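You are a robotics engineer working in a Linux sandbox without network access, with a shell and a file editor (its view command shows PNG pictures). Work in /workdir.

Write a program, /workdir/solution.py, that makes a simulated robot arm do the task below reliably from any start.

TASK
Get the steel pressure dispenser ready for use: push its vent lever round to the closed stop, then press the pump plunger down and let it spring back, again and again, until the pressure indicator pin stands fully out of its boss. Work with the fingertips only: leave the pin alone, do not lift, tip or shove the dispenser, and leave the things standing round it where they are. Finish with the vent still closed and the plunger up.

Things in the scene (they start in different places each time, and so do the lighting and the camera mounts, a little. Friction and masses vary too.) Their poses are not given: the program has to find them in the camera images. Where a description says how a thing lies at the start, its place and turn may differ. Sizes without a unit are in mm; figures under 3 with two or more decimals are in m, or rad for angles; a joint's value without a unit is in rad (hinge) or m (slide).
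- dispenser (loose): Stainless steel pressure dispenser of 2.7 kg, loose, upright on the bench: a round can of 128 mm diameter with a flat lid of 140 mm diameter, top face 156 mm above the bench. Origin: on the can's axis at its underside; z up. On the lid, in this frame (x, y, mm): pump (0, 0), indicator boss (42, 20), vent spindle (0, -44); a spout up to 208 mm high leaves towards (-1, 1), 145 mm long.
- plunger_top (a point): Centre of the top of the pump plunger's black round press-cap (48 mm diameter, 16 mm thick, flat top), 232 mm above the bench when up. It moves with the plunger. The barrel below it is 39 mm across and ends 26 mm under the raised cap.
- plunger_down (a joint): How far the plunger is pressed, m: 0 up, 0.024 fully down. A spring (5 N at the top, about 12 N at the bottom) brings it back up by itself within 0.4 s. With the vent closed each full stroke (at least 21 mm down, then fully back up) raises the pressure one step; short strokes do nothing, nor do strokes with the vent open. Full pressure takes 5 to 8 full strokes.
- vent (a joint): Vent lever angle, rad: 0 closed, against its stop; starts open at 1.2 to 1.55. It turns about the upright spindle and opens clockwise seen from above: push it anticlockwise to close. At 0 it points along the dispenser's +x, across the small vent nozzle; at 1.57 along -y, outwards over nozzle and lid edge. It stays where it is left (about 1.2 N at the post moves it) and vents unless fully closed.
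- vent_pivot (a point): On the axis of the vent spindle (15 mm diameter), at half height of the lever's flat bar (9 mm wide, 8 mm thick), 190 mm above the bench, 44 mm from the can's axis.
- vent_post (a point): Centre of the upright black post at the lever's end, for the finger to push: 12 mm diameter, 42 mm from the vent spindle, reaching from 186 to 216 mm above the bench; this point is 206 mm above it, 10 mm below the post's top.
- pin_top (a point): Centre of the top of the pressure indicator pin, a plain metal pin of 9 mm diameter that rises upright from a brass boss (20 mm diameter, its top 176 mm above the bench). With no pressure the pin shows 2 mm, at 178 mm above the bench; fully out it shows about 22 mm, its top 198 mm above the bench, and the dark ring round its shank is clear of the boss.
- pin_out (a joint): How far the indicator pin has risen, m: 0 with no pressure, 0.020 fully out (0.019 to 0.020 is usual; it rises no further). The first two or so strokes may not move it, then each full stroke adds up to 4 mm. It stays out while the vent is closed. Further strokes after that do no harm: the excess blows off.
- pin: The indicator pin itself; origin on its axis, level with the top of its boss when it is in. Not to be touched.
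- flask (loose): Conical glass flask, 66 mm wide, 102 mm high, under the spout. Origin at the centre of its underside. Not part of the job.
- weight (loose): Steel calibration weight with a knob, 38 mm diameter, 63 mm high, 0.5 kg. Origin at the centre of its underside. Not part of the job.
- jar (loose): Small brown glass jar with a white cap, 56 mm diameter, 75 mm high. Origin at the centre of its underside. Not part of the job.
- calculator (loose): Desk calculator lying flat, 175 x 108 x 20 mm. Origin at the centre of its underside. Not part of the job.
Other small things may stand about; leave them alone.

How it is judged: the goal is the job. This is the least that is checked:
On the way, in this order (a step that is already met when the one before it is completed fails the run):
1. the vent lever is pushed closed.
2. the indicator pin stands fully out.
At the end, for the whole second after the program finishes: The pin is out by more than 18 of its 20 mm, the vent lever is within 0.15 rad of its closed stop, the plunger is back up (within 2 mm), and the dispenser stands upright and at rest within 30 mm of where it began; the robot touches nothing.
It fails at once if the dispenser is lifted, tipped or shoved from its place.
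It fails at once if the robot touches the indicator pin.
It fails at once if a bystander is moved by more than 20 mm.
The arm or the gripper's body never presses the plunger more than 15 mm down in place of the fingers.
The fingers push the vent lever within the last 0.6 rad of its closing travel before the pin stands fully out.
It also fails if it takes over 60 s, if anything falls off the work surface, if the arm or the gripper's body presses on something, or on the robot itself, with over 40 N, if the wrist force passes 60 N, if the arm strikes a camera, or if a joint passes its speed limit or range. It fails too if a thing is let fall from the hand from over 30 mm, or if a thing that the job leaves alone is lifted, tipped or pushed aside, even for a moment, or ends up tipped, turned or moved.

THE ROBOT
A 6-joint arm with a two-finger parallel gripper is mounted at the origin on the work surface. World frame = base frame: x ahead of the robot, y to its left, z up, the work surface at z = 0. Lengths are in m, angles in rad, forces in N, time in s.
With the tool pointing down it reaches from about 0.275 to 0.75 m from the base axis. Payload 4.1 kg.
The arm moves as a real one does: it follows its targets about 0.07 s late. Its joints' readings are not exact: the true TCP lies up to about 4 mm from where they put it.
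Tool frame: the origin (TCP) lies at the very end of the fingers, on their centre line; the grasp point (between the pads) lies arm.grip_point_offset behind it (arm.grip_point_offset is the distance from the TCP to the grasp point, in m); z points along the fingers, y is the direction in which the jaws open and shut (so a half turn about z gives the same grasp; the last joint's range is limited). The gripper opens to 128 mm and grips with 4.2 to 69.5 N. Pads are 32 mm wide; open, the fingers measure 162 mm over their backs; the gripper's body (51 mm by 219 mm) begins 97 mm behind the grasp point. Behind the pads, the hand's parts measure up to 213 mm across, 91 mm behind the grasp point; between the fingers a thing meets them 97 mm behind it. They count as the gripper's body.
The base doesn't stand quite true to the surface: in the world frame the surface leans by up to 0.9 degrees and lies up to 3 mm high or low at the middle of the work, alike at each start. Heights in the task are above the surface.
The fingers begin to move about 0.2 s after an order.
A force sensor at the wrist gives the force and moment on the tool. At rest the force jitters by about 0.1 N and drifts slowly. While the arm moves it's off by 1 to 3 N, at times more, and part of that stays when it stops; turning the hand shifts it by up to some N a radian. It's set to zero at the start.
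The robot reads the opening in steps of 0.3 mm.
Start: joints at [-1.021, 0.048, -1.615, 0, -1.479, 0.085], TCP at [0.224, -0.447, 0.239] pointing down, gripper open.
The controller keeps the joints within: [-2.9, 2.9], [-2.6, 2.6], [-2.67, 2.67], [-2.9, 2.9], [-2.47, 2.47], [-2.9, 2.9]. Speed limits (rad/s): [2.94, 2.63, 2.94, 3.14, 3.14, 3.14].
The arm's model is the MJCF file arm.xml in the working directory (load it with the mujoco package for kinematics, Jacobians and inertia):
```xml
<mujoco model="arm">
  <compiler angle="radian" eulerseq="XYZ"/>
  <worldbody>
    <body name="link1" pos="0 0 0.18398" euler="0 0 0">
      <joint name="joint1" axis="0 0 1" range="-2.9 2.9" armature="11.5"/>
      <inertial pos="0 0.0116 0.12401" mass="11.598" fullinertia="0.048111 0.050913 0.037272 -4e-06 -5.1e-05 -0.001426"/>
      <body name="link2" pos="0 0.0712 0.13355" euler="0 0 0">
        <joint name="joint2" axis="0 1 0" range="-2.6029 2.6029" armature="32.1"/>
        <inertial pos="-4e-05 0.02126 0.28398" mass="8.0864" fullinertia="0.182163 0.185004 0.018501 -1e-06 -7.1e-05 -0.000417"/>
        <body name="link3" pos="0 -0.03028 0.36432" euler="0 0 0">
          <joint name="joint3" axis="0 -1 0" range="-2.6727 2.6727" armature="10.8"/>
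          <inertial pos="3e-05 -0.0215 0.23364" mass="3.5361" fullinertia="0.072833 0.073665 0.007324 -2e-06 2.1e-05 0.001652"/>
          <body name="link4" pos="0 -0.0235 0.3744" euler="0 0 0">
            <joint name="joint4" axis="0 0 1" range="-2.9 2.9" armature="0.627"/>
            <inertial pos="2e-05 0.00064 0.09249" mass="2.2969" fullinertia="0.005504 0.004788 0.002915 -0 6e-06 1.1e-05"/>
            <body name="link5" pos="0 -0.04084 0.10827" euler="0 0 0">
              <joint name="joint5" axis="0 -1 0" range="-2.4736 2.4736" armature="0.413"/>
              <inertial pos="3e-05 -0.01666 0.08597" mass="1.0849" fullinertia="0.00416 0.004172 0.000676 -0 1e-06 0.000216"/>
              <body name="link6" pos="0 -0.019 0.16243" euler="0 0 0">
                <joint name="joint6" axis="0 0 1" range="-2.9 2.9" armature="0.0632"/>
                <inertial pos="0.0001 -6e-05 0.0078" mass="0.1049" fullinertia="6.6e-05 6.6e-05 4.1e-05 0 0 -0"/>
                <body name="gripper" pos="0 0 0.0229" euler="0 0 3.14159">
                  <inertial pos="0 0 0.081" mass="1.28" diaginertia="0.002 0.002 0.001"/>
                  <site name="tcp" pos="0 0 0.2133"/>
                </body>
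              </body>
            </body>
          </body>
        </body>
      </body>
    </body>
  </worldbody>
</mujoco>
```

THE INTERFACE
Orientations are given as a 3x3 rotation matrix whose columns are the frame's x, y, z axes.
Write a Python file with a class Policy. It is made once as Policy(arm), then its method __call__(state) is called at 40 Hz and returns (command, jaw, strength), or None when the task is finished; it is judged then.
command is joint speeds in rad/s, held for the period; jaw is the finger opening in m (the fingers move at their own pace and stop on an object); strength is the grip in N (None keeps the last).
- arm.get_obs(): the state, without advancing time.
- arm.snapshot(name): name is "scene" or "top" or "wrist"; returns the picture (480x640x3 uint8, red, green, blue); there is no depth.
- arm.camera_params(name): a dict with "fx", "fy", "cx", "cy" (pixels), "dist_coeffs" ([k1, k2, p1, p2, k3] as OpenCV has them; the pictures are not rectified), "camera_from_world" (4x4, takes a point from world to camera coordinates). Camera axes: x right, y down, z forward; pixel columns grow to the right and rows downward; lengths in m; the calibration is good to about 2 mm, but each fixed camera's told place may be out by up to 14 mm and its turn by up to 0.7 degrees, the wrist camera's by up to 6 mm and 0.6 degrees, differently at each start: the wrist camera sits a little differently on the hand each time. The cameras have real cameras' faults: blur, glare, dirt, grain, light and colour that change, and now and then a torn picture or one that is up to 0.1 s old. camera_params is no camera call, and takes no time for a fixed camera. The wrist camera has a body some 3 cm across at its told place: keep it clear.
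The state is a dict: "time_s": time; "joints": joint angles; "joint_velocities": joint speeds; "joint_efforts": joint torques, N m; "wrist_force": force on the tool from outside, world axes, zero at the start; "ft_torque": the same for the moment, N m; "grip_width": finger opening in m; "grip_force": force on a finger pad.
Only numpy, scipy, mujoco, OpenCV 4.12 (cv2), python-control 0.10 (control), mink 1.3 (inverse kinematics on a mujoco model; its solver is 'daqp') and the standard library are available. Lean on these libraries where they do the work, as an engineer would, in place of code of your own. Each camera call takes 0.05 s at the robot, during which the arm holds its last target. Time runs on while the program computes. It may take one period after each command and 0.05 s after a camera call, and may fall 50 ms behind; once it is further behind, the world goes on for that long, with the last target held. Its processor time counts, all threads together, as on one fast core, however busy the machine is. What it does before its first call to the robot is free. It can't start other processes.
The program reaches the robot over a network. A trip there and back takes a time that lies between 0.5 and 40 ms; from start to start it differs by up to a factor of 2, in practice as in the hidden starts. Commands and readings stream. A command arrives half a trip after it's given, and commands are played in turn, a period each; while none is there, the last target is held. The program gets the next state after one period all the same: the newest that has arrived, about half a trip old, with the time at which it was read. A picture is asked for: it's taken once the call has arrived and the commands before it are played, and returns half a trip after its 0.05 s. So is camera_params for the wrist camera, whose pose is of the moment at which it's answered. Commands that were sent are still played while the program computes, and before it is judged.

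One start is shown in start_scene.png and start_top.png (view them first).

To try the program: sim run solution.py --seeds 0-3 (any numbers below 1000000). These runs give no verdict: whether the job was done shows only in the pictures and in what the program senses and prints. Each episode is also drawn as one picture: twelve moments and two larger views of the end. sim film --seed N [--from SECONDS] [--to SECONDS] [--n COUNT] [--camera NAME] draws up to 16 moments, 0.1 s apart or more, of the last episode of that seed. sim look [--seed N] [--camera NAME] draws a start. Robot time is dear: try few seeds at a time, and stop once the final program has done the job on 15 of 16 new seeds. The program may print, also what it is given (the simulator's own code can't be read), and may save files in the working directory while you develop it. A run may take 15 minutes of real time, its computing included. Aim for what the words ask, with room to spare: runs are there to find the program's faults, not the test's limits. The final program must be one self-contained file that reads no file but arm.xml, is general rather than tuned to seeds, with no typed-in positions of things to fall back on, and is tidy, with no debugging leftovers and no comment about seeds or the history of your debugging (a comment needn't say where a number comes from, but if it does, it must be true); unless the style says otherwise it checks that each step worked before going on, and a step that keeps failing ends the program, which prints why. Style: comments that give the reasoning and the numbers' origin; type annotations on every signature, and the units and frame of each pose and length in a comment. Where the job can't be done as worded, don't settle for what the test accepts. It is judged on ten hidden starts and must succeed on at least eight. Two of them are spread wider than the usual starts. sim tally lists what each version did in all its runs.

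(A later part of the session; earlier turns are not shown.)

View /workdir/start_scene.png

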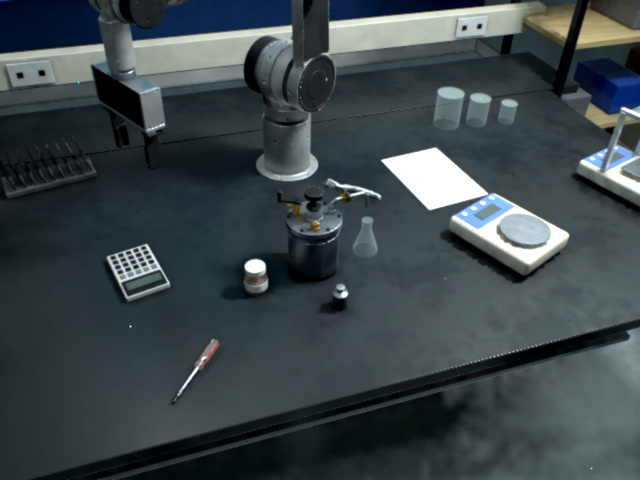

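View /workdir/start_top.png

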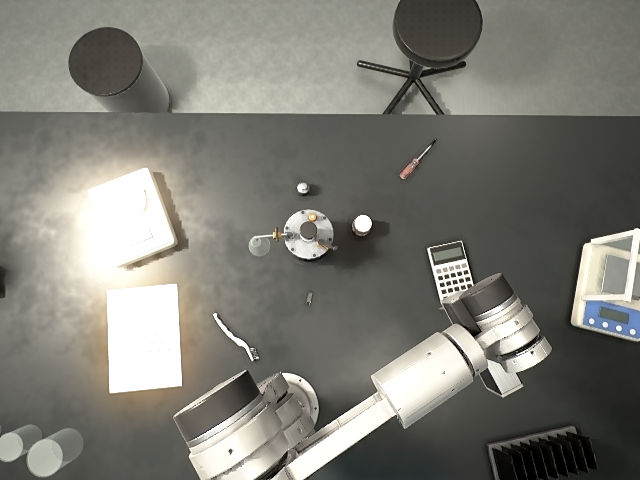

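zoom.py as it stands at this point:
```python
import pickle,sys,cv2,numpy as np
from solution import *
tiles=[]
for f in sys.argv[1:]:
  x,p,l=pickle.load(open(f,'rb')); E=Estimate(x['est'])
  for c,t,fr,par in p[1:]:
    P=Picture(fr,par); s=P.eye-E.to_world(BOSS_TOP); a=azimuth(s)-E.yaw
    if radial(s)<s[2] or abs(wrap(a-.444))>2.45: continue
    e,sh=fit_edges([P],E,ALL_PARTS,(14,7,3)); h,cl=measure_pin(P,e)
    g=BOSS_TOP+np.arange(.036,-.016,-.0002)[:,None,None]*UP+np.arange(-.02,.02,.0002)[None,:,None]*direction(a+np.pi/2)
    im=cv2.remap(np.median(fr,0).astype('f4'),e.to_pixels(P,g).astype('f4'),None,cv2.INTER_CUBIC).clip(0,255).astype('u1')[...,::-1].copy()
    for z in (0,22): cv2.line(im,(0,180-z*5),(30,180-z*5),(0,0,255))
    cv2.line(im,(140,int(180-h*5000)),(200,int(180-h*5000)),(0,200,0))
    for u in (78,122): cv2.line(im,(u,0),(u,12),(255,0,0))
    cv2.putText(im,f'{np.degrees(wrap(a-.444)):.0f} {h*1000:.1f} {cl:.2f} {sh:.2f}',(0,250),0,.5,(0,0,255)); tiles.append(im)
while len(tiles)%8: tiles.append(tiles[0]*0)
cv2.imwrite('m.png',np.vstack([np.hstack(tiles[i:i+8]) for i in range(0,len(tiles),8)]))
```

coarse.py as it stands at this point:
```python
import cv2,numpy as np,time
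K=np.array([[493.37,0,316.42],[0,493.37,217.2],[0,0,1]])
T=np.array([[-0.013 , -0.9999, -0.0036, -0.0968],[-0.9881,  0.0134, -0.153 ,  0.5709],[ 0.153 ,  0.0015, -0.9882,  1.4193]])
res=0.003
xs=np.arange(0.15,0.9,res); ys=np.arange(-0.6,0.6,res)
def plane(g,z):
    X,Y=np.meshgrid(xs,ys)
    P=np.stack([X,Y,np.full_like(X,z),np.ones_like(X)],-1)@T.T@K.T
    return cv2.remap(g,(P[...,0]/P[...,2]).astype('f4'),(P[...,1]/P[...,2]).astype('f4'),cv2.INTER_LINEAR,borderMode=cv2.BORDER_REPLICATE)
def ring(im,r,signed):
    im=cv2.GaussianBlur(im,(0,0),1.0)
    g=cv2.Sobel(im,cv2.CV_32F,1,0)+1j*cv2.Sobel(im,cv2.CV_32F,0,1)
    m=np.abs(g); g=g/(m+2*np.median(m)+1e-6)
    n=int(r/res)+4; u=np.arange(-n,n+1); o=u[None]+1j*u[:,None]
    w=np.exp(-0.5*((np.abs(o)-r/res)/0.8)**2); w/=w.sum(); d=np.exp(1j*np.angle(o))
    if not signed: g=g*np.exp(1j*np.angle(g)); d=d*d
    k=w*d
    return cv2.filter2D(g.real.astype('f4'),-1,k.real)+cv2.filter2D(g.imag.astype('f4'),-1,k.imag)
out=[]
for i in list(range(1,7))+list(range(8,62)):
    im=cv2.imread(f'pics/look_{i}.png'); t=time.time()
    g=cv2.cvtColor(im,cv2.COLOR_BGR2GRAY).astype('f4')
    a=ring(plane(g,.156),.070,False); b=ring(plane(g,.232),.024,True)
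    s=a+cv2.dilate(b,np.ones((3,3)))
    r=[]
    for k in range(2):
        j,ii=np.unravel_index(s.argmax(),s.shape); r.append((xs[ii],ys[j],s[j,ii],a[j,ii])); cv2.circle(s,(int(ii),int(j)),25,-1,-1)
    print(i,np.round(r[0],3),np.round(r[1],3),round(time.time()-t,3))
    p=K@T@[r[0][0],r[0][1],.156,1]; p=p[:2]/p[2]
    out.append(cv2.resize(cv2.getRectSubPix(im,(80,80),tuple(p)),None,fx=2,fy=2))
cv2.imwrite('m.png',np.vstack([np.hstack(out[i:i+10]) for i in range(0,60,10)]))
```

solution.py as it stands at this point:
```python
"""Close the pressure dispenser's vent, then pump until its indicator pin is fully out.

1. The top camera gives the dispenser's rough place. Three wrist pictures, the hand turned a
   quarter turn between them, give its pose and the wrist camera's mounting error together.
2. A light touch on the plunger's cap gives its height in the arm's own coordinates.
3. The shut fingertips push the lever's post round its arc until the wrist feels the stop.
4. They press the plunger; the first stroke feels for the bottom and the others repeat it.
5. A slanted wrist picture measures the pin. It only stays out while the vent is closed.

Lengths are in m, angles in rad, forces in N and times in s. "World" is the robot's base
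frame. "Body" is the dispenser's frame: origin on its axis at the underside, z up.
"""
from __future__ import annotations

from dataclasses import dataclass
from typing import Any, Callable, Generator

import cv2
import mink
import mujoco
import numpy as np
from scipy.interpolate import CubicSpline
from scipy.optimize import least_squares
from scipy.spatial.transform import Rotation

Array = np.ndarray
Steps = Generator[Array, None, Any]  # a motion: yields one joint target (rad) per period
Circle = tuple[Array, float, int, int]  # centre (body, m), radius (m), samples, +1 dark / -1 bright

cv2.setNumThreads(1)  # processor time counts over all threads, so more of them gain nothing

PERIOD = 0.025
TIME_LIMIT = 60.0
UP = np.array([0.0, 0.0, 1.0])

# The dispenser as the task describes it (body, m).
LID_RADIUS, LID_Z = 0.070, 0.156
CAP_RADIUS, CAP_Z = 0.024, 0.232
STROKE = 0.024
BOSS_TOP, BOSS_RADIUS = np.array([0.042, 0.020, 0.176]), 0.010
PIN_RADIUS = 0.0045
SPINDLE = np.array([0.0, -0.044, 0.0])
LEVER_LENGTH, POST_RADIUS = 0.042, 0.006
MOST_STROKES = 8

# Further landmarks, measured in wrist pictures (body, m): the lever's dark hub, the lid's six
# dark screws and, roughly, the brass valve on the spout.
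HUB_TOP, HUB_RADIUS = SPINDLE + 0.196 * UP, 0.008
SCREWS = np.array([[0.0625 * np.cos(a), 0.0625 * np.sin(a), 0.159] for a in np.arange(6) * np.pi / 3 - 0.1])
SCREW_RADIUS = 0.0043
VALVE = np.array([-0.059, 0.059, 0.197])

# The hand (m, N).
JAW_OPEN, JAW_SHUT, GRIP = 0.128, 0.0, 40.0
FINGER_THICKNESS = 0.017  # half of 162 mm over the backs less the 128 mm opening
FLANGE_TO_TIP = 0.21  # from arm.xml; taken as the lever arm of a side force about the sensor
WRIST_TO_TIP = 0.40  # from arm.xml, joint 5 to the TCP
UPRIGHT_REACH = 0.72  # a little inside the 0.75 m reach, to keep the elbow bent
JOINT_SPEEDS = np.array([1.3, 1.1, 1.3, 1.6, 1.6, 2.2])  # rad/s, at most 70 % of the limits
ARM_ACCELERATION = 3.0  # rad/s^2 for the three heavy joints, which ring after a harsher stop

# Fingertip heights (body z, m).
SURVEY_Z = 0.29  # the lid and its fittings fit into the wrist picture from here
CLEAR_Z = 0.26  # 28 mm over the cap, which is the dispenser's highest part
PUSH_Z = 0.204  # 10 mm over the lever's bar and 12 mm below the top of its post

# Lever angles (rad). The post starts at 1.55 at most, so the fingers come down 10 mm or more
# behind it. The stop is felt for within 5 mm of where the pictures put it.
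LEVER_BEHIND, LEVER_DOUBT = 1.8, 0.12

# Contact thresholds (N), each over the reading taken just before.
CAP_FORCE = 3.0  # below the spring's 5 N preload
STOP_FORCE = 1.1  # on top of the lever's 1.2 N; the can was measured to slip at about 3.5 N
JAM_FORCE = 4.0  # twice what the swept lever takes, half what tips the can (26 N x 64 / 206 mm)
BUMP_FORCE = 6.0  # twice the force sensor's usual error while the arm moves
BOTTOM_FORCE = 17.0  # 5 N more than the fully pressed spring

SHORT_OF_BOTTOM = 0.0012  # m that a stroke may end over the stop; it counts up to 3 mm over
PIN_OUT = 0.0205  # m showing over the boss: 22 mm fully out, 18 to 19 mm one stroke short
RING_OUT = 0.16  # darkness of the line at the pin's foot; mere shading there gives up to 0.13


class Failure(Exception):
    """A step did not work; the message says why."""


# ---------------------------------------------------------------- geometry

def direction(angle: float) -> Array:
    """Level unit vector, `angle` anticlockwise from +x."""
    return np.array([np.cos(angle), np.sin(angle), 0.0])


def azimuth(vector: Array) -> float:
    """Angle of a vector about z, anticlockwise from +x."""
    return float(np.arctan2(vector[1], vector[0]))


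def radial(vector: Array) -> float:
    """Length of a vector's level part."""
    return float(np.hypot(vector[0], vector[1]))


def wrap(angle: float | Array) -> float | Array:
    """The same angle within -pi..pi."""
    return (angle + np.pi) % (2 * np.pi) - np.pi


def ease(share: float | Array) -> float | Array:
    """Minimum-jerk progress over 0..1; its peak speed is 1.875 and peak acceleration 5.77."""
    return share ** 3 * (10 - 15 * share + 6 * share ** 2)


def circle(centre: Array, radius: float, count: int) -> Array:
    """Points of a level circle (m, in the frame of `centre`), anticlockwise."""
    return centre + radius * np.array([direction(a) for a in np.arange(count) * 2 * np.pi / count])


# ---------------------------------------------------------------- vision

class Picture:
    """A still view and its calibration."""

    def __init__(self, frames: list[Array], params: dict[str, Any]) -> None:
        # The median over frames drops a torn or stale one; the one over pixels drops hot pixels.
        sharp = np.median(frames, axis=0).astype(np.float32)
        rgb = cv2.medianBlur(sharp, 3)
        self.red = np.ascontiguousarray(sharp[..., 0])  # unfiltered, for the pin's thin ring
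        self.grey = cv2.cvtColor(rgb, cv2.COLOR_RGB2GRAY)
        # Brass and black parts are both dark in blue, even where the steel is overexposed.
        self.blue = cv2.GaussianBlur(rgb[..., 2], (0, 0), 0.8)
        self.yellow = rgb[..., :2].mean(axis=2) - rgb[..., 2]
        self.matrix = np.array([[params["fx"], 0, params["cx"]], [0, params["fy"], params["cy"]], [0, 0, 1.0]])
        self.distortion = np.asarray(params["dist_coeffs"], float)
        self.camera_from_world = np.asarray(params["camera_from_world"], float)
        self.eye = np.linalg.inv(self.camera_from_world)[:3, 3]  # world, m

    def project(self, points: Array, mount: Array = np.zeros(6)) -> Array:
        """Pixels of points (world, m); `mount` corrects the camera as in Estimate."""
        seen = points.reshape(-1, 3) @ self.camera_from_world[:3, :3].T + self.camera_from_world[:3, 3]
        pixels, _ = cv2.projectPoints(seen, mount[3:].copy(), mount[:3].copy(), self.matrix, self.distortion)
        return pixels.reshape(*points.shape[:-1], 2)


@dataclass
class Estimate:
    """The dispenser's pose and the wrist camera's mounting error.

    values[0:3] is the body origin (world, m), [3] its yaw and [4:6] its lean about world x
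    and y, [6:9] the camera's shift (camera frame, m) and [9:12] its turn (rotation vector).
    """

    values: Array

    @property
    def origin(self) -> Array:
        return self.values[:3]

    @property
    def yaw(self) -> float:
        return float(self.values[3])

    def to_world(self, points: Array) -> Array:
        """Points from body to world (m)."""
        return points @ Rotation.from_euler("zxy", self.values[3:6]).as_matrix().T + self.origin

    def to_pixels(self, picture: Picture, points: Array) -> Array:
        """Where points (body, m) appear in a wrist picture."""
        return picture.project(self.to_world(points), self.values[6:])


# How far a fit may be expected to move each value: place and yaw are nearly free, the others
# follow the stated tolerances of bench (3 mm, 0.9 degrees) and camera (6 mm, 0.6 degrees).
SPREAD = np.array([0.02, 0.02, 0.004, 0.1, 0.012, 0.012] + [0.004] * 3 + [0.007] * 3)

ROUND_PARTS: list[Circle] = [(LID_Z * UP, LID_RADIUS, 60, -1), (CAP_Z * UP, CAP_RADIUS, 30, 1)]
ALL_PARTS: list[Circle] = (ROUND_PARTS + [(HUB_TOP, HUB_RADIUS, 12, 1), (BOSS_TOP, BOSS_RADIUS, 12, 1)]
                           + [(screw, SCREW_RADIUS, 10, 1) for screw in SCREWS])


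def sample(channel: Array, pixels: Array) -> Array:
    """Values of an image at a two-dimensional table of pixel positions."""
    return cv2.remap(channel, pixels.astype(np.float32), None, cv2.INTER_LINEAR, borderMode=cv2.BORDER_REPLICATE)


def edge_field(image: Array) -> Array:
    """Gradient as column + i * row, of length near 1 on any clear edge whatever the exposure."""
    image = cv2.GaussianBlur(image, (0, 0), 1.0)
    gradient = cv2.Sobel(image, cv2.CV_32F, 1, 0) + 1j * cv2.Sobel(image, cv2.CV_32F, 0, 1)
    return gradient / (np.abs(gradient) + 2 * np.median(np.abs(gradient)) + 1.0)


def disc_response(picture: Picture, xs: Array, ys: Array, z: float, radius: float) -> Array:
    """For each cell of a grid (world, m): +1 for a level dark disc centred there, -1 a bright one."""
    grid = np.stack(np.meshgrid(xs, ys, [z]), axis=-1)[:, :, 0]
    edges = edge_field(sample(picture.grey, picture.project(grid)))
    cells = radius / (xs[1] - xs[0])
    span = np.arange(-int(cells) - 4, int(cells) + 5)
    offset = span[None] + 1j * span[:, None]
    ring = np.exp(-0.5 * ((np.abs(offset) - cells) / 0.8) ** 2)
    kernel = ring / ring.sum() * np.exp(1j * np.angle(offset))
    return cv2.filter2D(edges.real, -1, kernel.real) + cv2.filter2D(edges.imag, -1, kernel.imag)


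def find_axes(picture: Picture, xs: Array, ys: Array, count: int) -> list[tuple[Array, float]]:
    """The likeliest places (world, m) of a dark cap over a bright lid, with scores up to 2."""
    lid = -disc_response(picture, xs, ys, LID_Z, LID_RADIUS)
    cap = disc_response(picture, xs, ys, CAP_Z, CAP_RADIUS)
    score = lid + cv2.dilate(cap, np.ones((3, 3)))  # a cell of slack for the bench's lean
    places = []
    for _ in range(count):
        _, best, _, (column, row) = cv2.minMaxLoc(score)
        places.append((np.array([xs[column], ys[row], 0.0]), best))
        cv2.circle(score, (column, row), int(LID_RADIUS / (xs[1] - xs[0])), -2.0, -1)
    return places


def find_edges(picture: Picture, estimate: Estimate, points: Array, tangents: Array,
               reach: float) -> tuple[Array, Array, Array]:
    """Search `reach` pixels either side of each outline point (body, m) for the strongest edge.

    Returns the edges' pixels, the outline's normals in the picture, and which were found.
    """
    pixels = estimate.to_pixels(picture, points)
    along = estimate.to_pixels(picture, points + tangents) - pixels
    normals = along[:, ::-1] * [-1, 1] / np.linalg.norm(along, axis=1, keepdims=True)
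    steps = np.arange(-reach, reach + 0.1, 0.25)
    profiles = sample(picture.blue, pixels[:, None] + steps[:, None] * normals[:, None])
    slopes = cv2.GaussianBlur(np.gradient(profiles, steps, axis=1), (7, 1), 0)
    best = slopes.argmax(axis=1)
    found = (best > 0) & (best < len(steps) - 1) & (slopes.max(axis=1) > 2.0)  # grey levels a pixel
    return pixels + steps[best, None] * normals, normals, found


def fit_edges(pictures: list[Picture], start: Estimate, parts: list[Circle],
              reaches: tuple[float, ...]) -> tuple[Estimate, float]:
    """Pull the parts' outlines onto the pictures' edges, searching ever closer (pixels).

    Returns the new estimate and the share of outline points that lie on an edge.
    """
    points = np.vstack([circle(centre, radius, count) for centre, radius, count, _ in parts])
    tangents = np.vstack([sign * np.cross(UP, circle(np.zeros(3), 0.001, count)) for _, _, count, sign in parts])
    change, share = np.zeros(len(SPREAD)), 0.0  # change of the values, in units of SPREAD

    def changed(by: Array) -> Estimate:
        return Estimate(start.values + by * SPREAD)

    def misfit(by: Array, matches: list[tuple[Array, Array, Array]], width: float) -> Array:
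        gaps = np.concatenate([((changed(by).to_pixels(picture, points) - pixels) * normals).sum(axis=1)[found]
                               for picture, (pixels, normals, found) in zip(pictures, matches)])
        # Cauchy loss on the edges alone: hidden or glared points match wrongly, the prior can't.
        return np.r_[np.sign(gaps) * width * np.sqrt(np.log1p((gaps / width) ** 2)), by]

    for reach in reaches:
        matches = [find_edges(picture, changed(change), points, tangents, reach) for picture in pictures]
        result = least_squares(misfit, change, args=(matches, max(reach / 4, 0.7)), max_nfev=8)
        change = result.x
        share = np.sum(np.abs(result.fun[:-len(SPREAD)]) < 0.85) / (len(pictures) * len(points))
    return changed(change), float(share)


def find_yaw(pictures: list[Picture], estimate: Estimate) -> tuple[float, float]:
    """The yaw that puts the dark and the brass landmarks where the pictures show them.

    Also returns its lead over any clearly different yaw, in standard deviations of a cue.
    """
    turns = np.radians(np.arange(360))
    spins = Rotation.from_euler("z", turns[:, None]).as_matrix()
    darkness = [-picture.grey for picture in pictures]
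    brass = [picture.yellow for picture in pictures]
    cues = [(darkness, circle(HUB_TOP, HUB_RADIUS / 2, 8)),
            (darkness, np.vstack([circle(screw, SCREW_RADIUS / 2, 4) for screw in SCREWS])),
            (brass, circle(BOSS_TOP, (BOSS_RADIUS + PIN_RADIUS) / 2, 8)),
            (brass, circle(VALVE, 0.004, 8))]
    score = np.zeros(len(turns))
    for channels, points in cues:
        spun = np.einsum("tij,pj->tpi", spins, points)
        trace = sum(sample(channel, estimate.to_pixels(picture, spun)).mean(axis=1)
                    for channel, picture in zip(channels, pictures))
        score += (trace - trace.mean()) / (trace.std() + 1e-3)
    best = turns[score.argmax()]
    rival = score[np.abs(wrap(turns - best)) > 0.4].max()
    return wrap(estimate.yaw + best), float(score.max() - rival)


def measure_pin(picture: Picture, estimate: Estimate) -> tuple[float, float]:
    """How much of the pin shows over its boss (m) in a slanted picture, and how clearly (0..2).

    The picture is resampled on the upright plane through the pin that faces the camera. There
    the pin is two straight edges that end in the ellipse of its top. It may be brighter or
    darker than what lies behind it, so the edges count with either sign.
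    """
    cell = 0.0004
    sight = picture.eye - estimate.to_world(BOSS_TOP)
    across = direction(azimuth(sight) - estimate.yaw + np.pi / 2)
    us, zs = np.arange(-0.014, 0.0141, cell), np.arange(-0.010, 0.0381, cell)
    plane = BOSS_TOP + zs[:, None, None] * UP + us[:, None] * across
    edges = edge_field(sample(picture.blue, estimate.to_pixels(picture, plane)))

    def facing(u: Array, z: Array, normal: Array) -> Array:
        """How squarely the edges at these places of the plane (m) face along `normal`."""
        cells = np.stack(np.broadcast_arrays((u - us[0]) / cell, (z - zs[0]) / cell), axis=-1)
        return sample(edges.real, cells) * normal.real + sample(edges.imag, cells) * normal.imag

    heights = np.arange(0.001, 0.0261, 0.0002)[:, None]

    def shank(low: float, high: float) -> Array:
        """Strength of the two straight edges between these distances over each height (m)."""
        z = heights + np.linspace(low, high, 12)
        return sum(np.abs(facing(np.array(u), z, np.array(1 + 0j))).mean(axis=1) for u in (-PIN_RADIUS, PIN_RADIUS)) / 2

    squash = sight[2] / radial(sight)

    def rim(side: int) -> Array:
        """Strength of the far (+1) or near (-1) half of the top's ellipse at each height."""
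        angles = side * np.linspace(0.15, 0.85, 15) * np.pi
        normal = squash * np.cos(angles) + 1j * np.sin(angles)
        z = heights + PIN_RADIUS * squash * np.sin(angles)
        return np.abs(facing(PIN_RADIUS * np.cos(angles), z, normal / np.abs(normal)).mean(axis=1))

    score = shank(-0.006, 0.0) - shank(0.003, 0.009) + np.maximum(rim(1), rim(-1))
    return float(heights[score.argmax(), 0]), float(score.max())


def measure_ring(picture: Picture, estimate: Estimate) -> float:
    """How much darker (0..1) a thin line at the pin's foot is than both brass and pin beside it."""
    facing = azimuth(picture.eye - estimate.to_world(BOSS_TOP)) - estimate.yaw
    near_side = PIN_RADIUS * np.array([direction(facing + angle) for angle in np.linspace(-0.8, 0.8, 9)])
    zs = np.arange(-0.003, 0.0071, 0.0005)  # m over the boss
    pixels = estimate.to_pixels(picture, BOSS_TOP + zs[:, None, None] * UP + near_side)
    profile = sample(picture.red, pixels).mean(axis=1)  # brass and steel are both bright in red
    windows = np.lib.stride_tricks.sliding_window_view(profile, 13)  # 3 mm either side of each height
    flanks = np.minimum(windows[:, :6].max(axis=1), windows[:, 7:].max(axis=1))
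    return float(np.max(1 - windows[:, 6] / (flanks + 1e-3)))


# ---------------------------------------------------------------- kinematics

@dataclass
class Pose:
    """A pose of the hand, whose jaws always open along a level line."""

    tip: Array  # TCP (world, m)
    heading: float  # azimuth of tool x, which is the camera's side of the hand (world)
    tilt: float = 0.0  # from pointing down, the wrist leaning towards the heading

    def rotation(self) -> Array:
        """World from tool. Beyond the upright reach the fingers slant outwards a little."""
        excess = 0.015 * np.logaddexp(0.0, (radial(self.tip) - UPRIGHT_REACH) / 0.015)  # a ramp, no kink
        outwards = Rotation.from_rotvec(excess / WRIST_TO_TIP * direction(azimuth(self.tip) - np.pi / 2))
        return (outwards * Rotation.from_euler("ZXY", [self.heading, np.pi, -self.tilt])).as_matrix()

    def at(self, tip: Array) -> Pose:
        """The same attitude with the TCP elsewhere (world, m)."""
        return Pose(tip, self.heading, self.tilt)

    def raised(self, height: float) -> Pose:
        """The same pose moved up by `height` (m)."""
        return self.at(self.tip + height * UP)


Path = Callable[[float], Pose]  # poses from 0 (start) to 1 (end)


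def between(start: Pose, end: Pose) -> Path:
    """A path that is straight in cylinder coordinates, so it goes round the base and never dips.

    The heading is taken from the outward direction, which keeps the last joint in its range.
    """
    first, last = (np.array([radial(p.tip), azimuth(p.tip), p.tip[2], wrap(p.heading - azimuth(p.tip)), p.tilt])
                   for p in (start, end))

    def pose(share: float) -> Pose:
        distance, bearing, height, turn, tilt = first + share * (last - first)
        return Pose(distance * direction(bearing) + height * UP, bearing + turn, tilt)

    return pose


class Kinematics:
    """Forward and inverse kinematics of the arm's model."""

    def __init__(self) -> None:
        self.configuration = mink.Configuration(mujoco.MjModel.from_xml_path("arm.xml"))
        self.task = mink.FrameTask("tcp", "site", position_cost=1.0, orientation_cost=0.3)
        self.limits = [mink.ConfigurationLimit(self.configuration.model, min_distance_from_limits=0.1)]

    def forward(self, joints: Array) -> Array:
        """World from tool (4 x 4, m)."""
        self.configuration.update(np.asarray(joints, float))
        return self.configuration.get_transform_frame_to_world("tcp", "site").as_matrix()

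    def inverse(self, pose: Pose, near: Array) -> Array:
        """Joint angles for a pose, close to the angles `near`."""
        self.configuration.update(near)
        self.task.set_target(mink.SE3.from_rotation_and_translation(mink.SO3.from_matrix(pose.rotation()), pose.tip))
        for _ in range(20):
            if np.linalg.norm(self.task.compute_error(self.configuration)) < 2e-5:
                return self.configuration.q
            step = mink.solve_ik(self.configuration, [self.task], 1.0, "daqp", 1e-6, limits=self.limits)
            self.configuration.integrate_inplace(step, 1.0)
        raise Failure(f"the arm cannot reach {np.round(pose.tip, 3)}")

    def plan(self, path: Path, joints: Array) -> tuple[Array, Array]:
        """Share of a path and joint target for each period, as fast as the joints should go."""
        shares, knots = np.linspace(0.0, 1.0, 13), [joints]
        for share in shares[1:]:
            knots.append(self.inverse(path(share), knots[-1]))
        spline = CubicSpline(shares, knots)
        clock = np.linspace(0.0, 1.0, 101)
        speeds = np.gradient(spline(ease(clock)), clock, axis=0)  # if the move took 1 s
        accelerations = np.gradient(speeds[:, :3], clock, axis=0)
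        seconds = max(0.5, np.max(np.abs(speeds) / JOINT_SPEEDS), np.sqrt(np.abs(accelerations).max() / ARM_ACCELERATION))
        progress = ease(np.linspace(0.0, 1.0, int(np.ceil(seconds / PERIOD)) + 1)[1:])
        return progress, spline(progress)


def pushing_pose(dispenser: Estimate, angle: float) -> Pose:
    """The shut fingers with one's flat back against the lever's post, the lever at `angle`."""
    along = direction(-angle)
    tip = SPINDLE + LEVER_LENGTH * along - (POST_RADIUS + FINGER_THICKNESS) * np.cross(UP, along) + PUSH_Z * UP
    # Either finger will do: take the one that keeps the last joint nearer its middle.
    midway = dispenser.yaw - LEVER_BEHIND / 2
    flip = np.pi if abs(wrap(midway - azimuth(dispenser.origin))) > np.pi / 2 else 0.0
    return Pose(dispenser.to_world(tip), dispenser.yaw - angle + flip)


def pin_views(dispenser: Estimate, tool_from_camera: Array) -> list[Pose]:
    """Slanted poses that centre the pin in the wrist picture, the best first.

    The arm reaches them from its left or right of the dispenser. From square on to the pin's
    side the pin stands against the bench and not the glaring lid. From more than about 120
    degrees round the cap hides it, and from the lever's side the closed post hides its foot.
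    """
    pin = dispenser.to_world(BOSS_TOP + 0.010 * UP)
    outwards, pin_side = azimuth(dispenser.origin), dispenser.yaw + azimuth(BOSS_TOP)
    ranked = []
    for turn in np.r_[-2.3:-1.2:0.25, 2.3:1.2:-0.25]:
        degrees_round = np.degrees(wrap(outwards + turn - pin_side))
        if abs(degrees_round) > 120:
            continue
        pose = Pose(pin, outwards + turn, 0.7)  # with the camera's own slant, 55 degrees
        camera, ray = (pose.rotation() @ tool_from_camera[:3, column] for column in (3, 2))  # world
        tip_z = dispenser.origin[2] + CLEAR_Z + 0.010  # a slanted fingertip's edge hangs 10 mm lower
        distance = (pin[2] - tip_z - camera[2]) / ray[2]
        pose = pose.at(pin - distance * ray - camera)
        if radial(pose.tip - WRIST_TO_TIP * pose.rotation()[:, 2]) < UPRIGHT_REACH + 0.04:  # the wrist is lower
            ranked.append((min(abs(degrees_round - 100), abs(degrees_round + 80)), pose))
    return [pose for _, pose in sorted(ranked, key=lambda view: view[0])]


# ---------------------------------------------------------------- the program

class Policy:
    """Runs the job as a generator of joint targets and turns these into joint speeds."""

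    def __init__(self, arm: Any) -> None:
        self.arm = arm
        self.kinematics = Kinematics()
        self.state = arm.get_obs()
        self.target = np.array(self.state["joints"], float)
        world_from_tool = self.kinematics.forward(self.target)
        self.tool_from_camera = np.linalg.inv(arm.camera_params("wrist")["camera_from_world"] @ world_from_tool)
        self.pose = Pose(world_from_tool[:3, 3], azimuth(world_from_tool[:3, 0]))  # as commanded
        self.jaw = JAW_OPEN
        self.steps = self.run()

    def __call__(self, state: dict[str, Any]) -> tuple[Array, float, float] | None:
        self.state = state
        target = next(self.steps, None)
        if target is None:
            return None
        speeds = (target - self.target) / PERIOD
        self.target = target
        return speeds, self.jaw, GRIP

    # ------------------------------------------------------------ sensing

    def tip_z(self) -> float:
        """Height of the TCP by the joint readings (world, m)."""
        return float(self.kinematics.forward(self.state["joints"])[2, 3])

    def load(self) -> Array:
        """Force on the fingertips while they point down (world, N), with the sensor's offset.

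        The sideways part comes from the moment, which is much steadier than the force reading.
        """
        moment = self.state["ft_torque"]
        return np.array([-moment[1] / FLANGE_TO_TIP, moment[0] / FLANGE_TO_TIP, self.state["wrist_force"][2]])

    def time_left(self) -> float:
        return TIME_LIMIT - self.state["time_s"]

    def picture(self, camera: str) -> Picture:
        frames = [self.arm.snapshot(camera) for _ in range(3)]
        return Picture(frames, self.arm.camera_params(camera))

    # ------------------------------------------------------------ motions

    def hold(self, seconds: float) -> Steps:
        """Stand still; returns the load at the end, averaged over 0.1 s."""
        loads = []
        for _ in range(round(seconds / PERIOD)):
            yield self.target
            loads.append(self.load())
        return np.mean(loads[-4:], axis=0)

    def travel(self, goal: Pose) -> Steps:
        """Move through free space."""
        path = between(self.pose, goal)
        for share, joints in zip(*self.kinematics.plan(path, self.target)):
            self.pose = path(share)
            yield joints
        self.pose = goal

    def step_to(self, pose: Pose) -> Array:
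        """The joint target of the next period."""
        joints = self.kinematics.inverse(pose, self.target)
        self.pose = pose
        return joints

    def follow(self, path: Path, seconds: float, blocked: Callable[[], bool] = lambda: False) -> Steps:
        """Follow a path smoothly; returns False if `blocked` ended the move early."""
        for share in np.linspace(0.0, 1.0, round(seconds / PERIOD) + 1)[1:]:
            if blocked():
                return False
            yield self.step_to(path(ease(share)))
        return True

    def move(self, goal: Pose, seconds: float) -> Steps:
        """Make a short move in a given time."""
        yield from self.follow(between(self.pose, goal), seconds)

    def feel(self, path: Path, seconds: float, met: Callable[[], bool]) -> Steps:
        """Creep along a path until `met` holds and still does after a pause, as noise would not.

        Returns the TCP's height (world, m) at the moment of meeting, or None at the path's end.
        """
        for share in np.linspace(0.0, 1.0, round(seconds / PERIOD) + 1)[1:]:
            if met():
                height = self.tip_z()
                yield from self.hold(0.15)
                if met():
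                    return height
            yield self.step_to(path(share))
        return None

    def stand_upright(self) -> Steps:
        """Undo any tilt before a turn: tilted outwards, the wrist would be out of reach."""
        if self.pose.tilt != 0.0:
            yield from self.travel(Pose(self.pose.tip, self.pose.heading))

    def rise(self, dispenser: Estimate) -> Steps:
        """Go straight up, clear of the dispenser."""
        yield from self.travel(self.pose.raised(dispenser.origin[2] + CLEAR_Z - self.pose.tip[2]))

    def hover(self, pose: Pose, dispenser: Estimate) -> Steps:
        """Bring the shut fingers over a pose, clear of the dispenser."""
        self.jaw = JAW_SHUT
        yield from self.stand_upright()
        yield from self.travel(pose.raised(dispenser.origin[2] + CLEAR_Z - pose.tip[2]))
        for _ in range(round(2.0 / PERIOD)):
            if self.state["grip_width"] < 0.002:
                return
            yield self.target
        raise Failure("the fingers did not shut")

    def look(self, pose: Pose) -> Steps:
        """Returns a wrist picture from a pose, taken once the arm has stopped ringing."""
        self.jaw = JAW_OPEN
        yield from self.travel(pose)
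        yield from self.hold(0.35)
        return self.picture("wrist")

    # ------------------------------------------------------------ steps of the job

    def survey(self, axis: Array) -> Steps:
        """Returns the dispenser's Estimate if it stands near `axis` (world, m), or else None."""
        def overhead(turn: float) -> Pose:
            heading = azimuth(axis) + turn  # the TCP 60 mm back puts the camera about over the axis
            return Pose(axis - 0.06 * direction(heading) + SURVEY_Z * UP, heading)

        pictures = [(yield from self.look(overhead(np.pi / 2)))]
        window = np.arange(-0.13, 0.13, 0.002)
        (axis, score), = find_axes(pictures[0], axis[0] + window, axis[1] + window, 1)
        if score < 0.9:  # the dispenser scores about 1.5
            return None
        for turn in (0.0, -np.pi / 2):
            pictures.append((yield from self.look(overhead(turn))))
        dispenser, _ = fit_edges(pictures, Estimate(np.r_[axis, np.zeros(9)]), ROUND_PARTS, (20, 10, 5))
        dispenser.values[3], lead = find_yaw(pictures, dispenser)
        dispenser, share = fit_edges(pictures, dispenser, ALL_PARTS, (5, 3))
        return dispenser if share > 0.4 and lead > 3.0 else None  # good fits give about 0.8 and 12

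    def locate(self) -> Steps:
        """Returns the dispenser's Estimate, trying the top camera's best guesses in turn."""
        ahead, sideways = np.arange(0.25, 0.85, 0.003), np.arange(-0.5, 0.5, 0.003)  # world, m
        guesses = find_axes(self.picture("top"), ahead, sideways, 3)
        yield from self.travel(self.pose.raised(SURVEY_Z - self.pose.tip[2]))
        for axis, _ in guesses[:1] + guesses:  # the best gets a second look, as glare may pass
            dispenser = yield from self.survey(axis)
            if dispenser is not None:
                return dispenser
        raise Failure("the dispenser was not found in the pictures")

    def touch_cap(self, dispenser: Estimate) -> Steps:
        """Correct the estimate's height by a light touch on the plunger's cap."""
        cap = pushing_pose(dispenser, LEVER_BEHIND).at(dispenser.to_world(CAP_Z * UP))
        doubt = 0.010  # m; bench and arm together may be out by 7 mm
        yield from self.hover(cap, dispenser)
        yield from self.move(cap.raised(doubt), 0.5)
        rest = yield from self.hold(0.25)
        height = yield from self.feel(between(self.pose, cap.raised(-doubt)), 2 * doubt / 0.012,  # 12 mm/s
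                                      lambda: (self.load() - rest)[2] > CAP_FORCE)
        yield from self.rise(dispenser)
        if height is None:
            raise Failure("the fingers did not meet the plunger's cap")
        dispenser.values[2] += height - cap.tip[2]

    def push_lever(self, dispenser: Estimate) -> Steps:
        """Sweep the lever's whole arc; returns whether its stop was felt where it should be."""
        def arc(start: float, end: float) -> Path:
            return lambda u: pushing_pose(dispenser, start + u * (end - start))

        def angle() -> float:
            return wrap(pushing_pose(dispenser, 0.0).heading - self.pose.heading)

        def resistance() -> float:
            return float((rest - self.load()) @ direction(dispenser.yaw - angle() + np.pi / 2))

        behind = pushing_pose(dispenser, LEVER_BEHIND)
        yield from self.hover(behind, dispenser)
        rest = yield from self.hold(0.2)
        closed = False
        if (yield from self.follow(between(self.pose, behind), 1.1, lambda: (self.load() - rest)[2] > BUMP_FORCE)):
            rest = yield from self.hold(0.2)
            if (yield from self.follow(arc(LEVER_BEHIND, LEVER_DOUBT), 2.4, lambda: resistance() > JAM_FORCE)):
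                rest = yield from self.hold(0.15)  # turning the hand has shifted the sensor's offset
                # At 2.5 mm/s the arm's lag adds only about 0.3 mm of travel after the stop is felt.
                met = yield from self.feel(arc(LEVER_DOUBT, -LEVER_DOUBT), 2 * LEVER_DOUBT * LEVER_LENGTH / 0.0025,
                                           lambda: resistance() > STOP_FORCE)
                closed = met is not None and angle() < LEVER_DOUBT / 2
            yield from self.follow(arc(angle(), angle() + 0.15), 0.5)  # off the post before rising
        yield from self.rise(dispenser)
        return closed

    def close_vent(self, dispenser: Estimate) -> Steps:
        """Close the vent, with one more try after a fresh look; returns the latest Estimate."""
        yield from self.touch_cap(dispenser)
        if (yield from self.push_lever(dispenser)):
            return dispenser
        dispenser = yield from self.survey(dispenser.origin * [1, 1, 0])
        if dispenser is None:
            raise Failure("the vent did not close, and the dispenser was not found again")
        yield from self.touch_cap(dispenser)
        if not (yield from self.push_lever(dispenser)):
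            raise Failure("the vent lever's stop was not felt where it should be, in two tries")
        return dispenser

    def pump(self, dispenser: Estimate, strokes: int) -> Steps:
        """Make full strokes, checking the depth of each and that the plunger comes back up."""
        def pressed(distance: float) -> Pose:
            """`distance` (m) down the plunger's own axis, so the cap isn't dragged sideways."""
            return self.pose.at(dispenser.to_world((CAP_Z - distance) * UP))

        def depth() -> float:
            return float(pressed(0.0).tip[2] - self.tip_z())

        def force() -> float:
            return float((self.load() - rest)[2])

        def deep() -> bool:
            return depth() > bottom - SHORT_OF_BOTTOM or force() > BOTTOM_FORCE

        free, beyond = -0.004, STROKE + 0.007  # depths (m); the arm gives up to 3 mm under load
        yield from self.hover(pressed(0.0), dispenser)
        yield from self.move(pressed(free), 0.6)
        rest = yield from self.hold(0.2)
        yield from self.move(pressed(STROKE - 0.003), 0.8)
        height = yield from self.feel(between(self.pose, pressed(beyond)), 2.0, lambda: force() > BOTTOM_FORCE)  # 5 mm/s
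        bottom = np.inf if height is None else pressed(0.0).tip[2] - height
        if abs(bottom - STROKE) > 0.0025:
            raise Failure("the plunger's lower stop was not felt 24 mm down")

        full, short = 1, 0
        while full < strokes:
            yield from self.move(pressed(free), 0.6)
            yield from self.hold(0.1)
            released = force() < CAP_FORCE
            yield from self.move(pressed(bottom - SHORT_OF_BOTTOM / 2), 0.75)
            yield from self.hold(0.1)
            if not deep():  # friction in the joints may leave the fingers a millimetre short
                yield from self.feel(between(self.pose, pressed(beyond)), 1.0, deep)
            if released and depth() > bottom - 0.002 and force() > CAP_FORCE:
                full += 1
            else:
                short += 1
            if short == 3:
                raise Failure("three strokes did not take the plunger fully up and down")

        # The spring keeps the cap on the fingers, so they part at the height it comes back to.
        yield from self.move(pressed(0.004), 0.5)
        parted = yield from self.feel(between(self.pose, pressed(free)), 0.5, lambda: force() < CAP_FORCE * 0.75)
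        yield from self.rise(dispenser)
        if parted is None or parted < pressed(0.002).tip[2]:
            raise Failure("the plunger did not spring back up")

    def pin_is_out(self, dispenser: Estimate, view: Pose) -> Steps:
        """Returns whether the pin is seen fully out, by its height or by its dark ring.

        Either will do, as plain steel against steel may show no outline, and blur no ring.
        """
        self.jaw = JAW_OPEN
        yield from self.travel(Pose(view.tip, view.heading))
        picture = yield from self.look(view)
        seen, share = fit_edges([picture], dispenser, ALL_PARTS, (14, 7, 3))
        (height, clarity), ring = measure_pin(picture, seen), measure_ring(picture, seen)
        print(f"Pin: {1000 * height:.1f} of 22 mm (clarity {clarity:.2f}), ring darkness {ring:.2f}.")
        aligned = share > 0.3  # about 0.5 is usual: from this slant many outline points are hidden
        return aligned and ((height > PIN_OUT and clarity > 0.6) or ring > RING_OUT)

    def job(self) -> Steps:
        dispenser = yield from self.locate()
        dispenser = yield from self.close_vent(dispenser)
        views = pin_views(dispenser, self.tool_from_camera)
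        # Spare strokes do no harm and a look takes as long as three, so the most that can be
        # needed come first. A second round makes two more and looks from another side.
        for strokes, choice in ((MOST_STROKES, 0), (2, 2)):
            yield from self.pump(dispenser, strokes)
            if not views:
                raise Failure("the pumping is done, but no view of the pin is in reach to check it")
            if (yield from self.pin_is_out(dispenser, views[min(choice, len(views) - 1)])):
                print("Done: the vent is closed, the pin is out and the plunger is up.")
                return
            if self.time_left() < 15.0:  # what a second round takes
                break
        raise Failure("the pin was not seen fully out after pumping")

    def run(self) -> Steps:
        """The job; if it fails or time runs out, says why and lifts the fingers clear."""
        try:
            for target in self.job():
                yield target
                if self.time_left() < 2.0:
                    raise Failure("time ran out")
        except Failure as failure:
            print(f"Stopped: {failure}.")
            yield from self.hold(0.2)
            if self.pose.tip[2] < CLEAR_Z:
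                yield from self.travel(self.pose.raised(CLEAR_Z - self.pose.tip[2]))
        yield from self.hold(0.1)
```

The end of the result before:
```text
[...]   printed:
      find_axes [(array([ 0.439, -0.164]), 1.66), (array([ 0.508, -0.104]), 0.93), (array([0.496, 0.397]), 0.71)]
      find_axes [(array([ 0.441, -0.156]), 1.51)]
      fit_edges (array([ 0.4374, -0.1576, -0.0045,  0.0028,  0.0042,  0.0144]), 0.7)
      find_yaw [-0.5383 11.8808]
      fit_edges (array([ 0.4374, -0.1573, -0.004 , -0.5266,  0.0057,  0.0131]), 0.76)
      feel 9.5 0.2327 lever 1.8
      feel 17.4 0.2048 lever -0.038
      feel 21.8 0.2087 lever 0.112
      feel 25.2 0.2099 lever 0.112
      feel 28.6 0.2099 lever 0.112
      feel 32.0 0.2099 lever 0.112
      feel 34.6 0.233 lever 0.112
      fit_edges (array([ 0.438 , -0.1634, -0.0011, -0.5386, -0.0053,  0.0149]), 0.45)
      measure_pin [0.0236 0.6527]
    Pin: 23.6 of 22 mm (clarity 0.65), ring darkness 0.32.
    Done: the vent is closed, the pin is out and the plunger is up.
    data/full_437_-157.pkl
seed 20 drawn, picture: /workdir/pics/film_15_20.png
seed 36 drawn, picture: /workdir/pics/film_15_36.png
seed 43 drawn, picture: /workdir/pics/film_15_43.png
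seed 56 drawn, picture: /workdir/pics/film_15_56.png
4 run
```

```bash
cd /workdir; python - <<'E'
s=open('solution.py').read()
def rep(a,b):
    global s
    assert s.count(a)==1,a
    s=s.replace(a,b)
a=s.index('        def overhead('); b=s.index('        dispenser, _ = fit_edges(pictures, Estimate')
s=s[:a]+'''        window = np.arange(-0.13, 0.13, 0.002)  # m round the axis
        pictures, found = [], False
        for turn in (np.pi / 2, 0.0, -np.pi / 2):
            heading = azimuth(axis) + turn  # the TCP 60 mm back puts the camera about over the axis
            pictures.append((yield from self.look(Pose(axis - 0.06 * direction(heading) + SURVEY_Z * UP, heading))))
            if not found:  # glare may spoil one view
                (place, score), = find_axes(pictures[-1], axis[0] + window, axis[1] + window, 1)
                if score > 1.0:  # the dispenser scores about 1.5, other things up to 0.9
                    axis, found = place, True
        if not found:
            return None
'''+s[b:]
rep("for axis, _ in guesses[:1] + guesses:  # the best gets a second look, as glare may pass","for axis, _ in guesses:")
rep('''            yield from self.hold(0.1)
            released = force() < CAP_FORCE
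''','''            rest = yield from self.hold(0.125)  # the sensor's offset wanders from stroke to stroke
            released = depth() < -0.001
''')
rep("lambda: force() < CAP_FORCE * 0.75)","lambda: force() < CAP_FORCE)")
rep("if score > 1.0:  # the dispenser scores about 1.5, other things up to 0.9","if score > 0.9:  # the dispenser scores about 1.5")
open('solution.py','w').write(s)
E
python - <<'E'
import cv2,numpy as np
from solution import *
par=dict(fx=493.37,fy=493.37,cx=316.42,cy=217.2,dist_coeffs=np.zeros(5),camera_from_world=np.array([[-0.013 , -0.9999, -0.0036, -0.0968],[-0.9881,  0.0134, -0.153 ,  0.5709],[ 0.153 ,  0.0015, -0.9882,  1.4193],[0,0,0,1]]))
r=[]
for i in list(range(1,7))+list(range(8,62)):
    g=find_axes(Picture([cv2.imread(f'pics/look_{i}.png')[...,::-1]],par),np.arange(0.25, 0.85, 0.003), np.arange(-0.5, 0.5, 0.003),2); r.append((round(g[0][1]-g[1][1],2),i,round(g[0][1],2),np.round(g[0][0][:2],3)))
print(sorted(r,key=lambda x:x[0])[:5])
E
(cat solution.py hooks.py; cat <<'E'
    def push_lever(s,d):
        r=yield from super().push_lever(d); s.n=getattr(s,'n',0)+1
        return r and (s.n>1 or d.origin[1]<0)
    def pin_is_out(s,d,v):
        r=yield from super().pin_is_out(d,v); s.m=getattr(s,'m',0)+1
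        return r and (s.m>1 or d.origin[1]>0)
TAG='forced'
E
) > dev.py; sim run dev.py --seeds 15,26
```

View /workdir/pics/film_15_20.png

```text
[(0.3, 13, 0.85, array([ 0.613, -0.131])), (0.64, 41, 1.57, array([ 0.496, -0.065])), (0.67, 16, 1.5, array([ 0.547, -0.116])), (0.67, 23, 1.63, array([ 0.607, -0.116])), (0.69, 57, 1.62, array([0.571, 0.145]))]
seed 15: ran (58.93 s, 0.92 s of it while the program computed)
  peaks (forces smoothed over 0.04 s; joint_speed as a share of its limit): {'wrist_N': 19.85, 'joint_speed': 0.69}
  printed:
      find_axes [(array([0.544, 0.19 ]), 1.73), (array([0.532, 0.043]), 0.92), (array([ 0.283, -0.419]), 0.81)]
      find_axes [(array([0.536, 0.178]), 1.66)]
      fit_edges (array([ 0.5401,  0.1806, -0.0019,  0.0135, -0.0028,  0.0153]), 0.83)
      find_yaw [-2.1158 13.0761]
      fit_edges (array([ 0.5401,  0.1808, -0.0013, -2.1106, -0.0028,  0.0142]), 0.8)
      feel 9.9 0.2331 lever 1.8
      feel 17.7 0.2067 lever -0.029
      find_axes [(array([0.5361, 0.1788]), 1.6)]
      fit_edges (array([ 0.5403,  0.1807, -0.0019, -0.0064, -0.003 ,  0.0155]), 0.79)
      find_yaw [-2.1182 13.0116]
      fit_edges (array([ 0.5402,  0.181 , -0.0011, -2.1095, -0.0025,  0.0147]), 0.76)
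      feel 27.1 0.2332 lever 1.799
      feel 34.8 0.2068 lever -0.027
      feel 39.4 0.2092 lever 0.123
      feel 41.2 0.2103 lever 0.123
      feel 43.2 0.2103 lever 0.123
      feel 45.1 0.2103 lever 0.123
      feel 47.1 0.2102 lever 0.123
      feel 49.0 0.2104 lever 0.123
      feel 50.9 0.2104 lever 0.123
      feel 52.8 0.2103 lever 0.123
      feel 53.9 0.2334 lever 0.123
      fit_edges (array([ 0.543 ,  0.1788, -0.0001, -2.1098, -0.0108,  0.0095]), 0.56)
      measure_pin [0.0228 1.2937]
    Pin: 22.8 of 22 mm (clarity 1.29), ring darkness 0.28.
    Done: the vent is closed, the pin is out and the plunger is up.
    data/forced_540_181.pkl
seed 26: ran (46.66 s, 0.5 s of it while the program computed)
  peaks (forces smoothed over 0.04 s; joint_speed as a share of its limit): {'wrist_N': 38.92, 'joint_speed': 0.69}
  printed:
      find_axes [(array([ 0.553, -0.155]), 1.8), (array([0.529, 0.424]), 0.91), (array([ 0.805, -0.371]), 0.61)]
      find_axes [(array([ 0.565, -0.163]), 1.46)]
      fit_edges (array([ 0.5668, -0.1581, -0.0036, -0.0013,  0.0061,  0.0162]), 0.8)
      find_yaw [-0.0188 11.8291]
      fit_edges (array([ 0.567 , -0.1583, -0.0029, -0.005 ,  0.0057,  0.0159]), 0.81)
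      feel 9.6 0.2313 lever 1.8
      feel 17.6 0.2028 lever -0.048
      feel 22.2 0.2074 lever 0.102
      feel 24.1 0.2085 lever 0.102
      feel 26.1 0.2085 lever 0.102
      feel 28.0 0.2085 lever 0.102
      feel 30.0 0.2085 lever 0.102
      feel 31.9 0.2086 lever 0.102
      feel 33.8 0.2085 lever 0.102
      feel 35.7 0.2085 lever 0.102
      feel 36.8 0.2316 lever 0.102
      fit_edges (array([ 0.5671, -0.1636, -0.0026, -0.0078, -0.004 ,  0.0089]), 0.42)
      measure_pin [0.026  1.0491]
    Pin: 26.0 of 22 mm (clarity 1.05), ring darkness 0.23.
      feel 44.6 0.2163 lever -2.033
    Stopped: the plunger's lower stop was not felt 24 mm down.
    data/forced_567_-158.pkl
seed 15 drawn, picture: /workdir/pics/film_17_15.png
seed 26 drawn, picture: /workdir/pics/film_17_26.png
2 run
```

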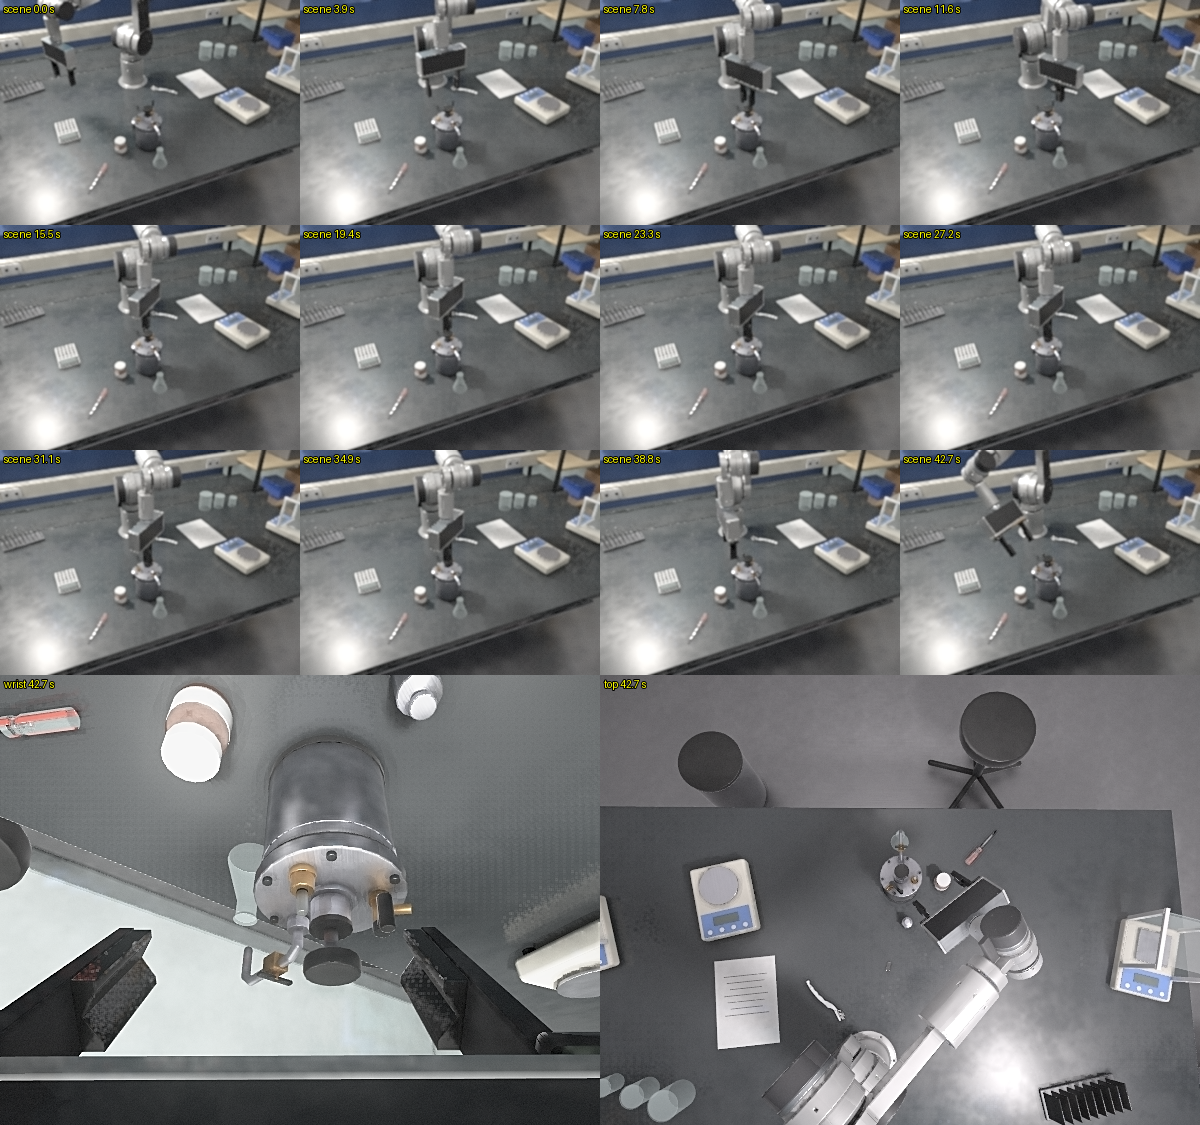

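```bash
cd /workdir; python - <<'E'
s=open('solution.py').read()
def rep(a,b):
    global s
    assert s.count(a)==1,a
    s=s.replace(a,b)
rep("return self.pose.at(dispenser.to_world((CAP_Z - distance) * UP))","return Pose(dispenser.to_world((CAP_Z - distance) * UP), self.pose.heading)")
rep("        yield from self.move(pressed(STROKE - 0.003), 0.8)\n","        yield from self.follow(between(self.pose, pressed(STROKE - 0.003)), 0.8, lambda: force() > BOTTOM_FORCE)\n")
rep("pressed(bottom - SHORT_OF_BOTTOM / 2), 0.75","pressed(bottom), 0.75")
rep("PIN_OUT = 0.0205  # m showing","PIN_OUT = (0.0205, 0.0245)  # m showing")
rep("(height > PIN_OUT and clarity > 0.6)","(PIN_OUT[0] < height < PIN_OUT[1] and clarity > 0.6)")
rep("if self.time_left() < 2.0:","if self.time_left() < 2.5:")
open('solution.py','w').write(s)
E
python zoom.py data/forced*.pkl data/full*.pkl; cp m.png m2.png
(cat solution.py hooks.py; cat <<'E'
    def pin_is_out(s,d,v):
        r=yield from super().pin_is_out(d,v); s.m=getattr(s,'m',0)+1
        return r and s.m>1
TAG='second'
E
) > dev.py; sim run dev.py --seeds 26
```

View /workdir/m2.png

```text
seed 26: ran (49.8 s, 0.56 s of it while the program computed)
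  peaks (forces smoothed over 0.04 s; joint_speed as a share of its limit): {'wrist_N': 19.41, 'joint_speed': 0.69}
  printed:
      find_axes [(array([ 0.553, -0.155]), 1.8), (array([0.529, 0.424]), 0.91), (array([ 0.805, -0.371]), 0.61)]
      find_axes [(array([ 0.565, -0.163]), 1.46)]
      fit_edges (array([ 0.5668, -0.1581, -0.0036, -0.0056,  0.0059,  0.0163]), 0.81)
      find_yaw [-0.0231 11.7634]
      fit_edges (array([ 0.5669, -0.1583, -0.0029, -0.0055,  0.0058,  0.0164]), 0.82)
      feel 9.5 0.2313 lever 1.8
      feel 17.6 0.2028 lever -0.048
      feel 22.2 0.2074 lever 0.102
      feel 25.6 0.2086 lever 0.102
      feel 29.0 0.2086 lever 0.102
      feel 34.8 0.2316 lever 0.102
      fit_edges (array([ 0.5672, -0.1634, -0.0026, -0.0114, -0.0037,  0.0072]), 0.43)
      measure_pin [0.026  1.0517]
    Pin: 26.0 of 22 mm (clarity 1.05), ring darkness 0.21.
      feel 43.2 0.2074 lever -2.033
      feel 45.8 0.2317 lever -2.033
      fit_edges (array([ 0.5661, -0.1621, -0.0021,  0.0018, -0.0003,  0.0072]), 0.48)
      measure_pin [0.0236 0.8572]
    Pin: 23.6 of 22 mm (clarity 0.86), ring darkness 0.08.
    Done: the vent is closed, the pin is out and the plunger is up.
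    data/second_567_-158.pkl
seed 26 drawn, picture: /workdir/pics/film_18_26.png
1 run
```

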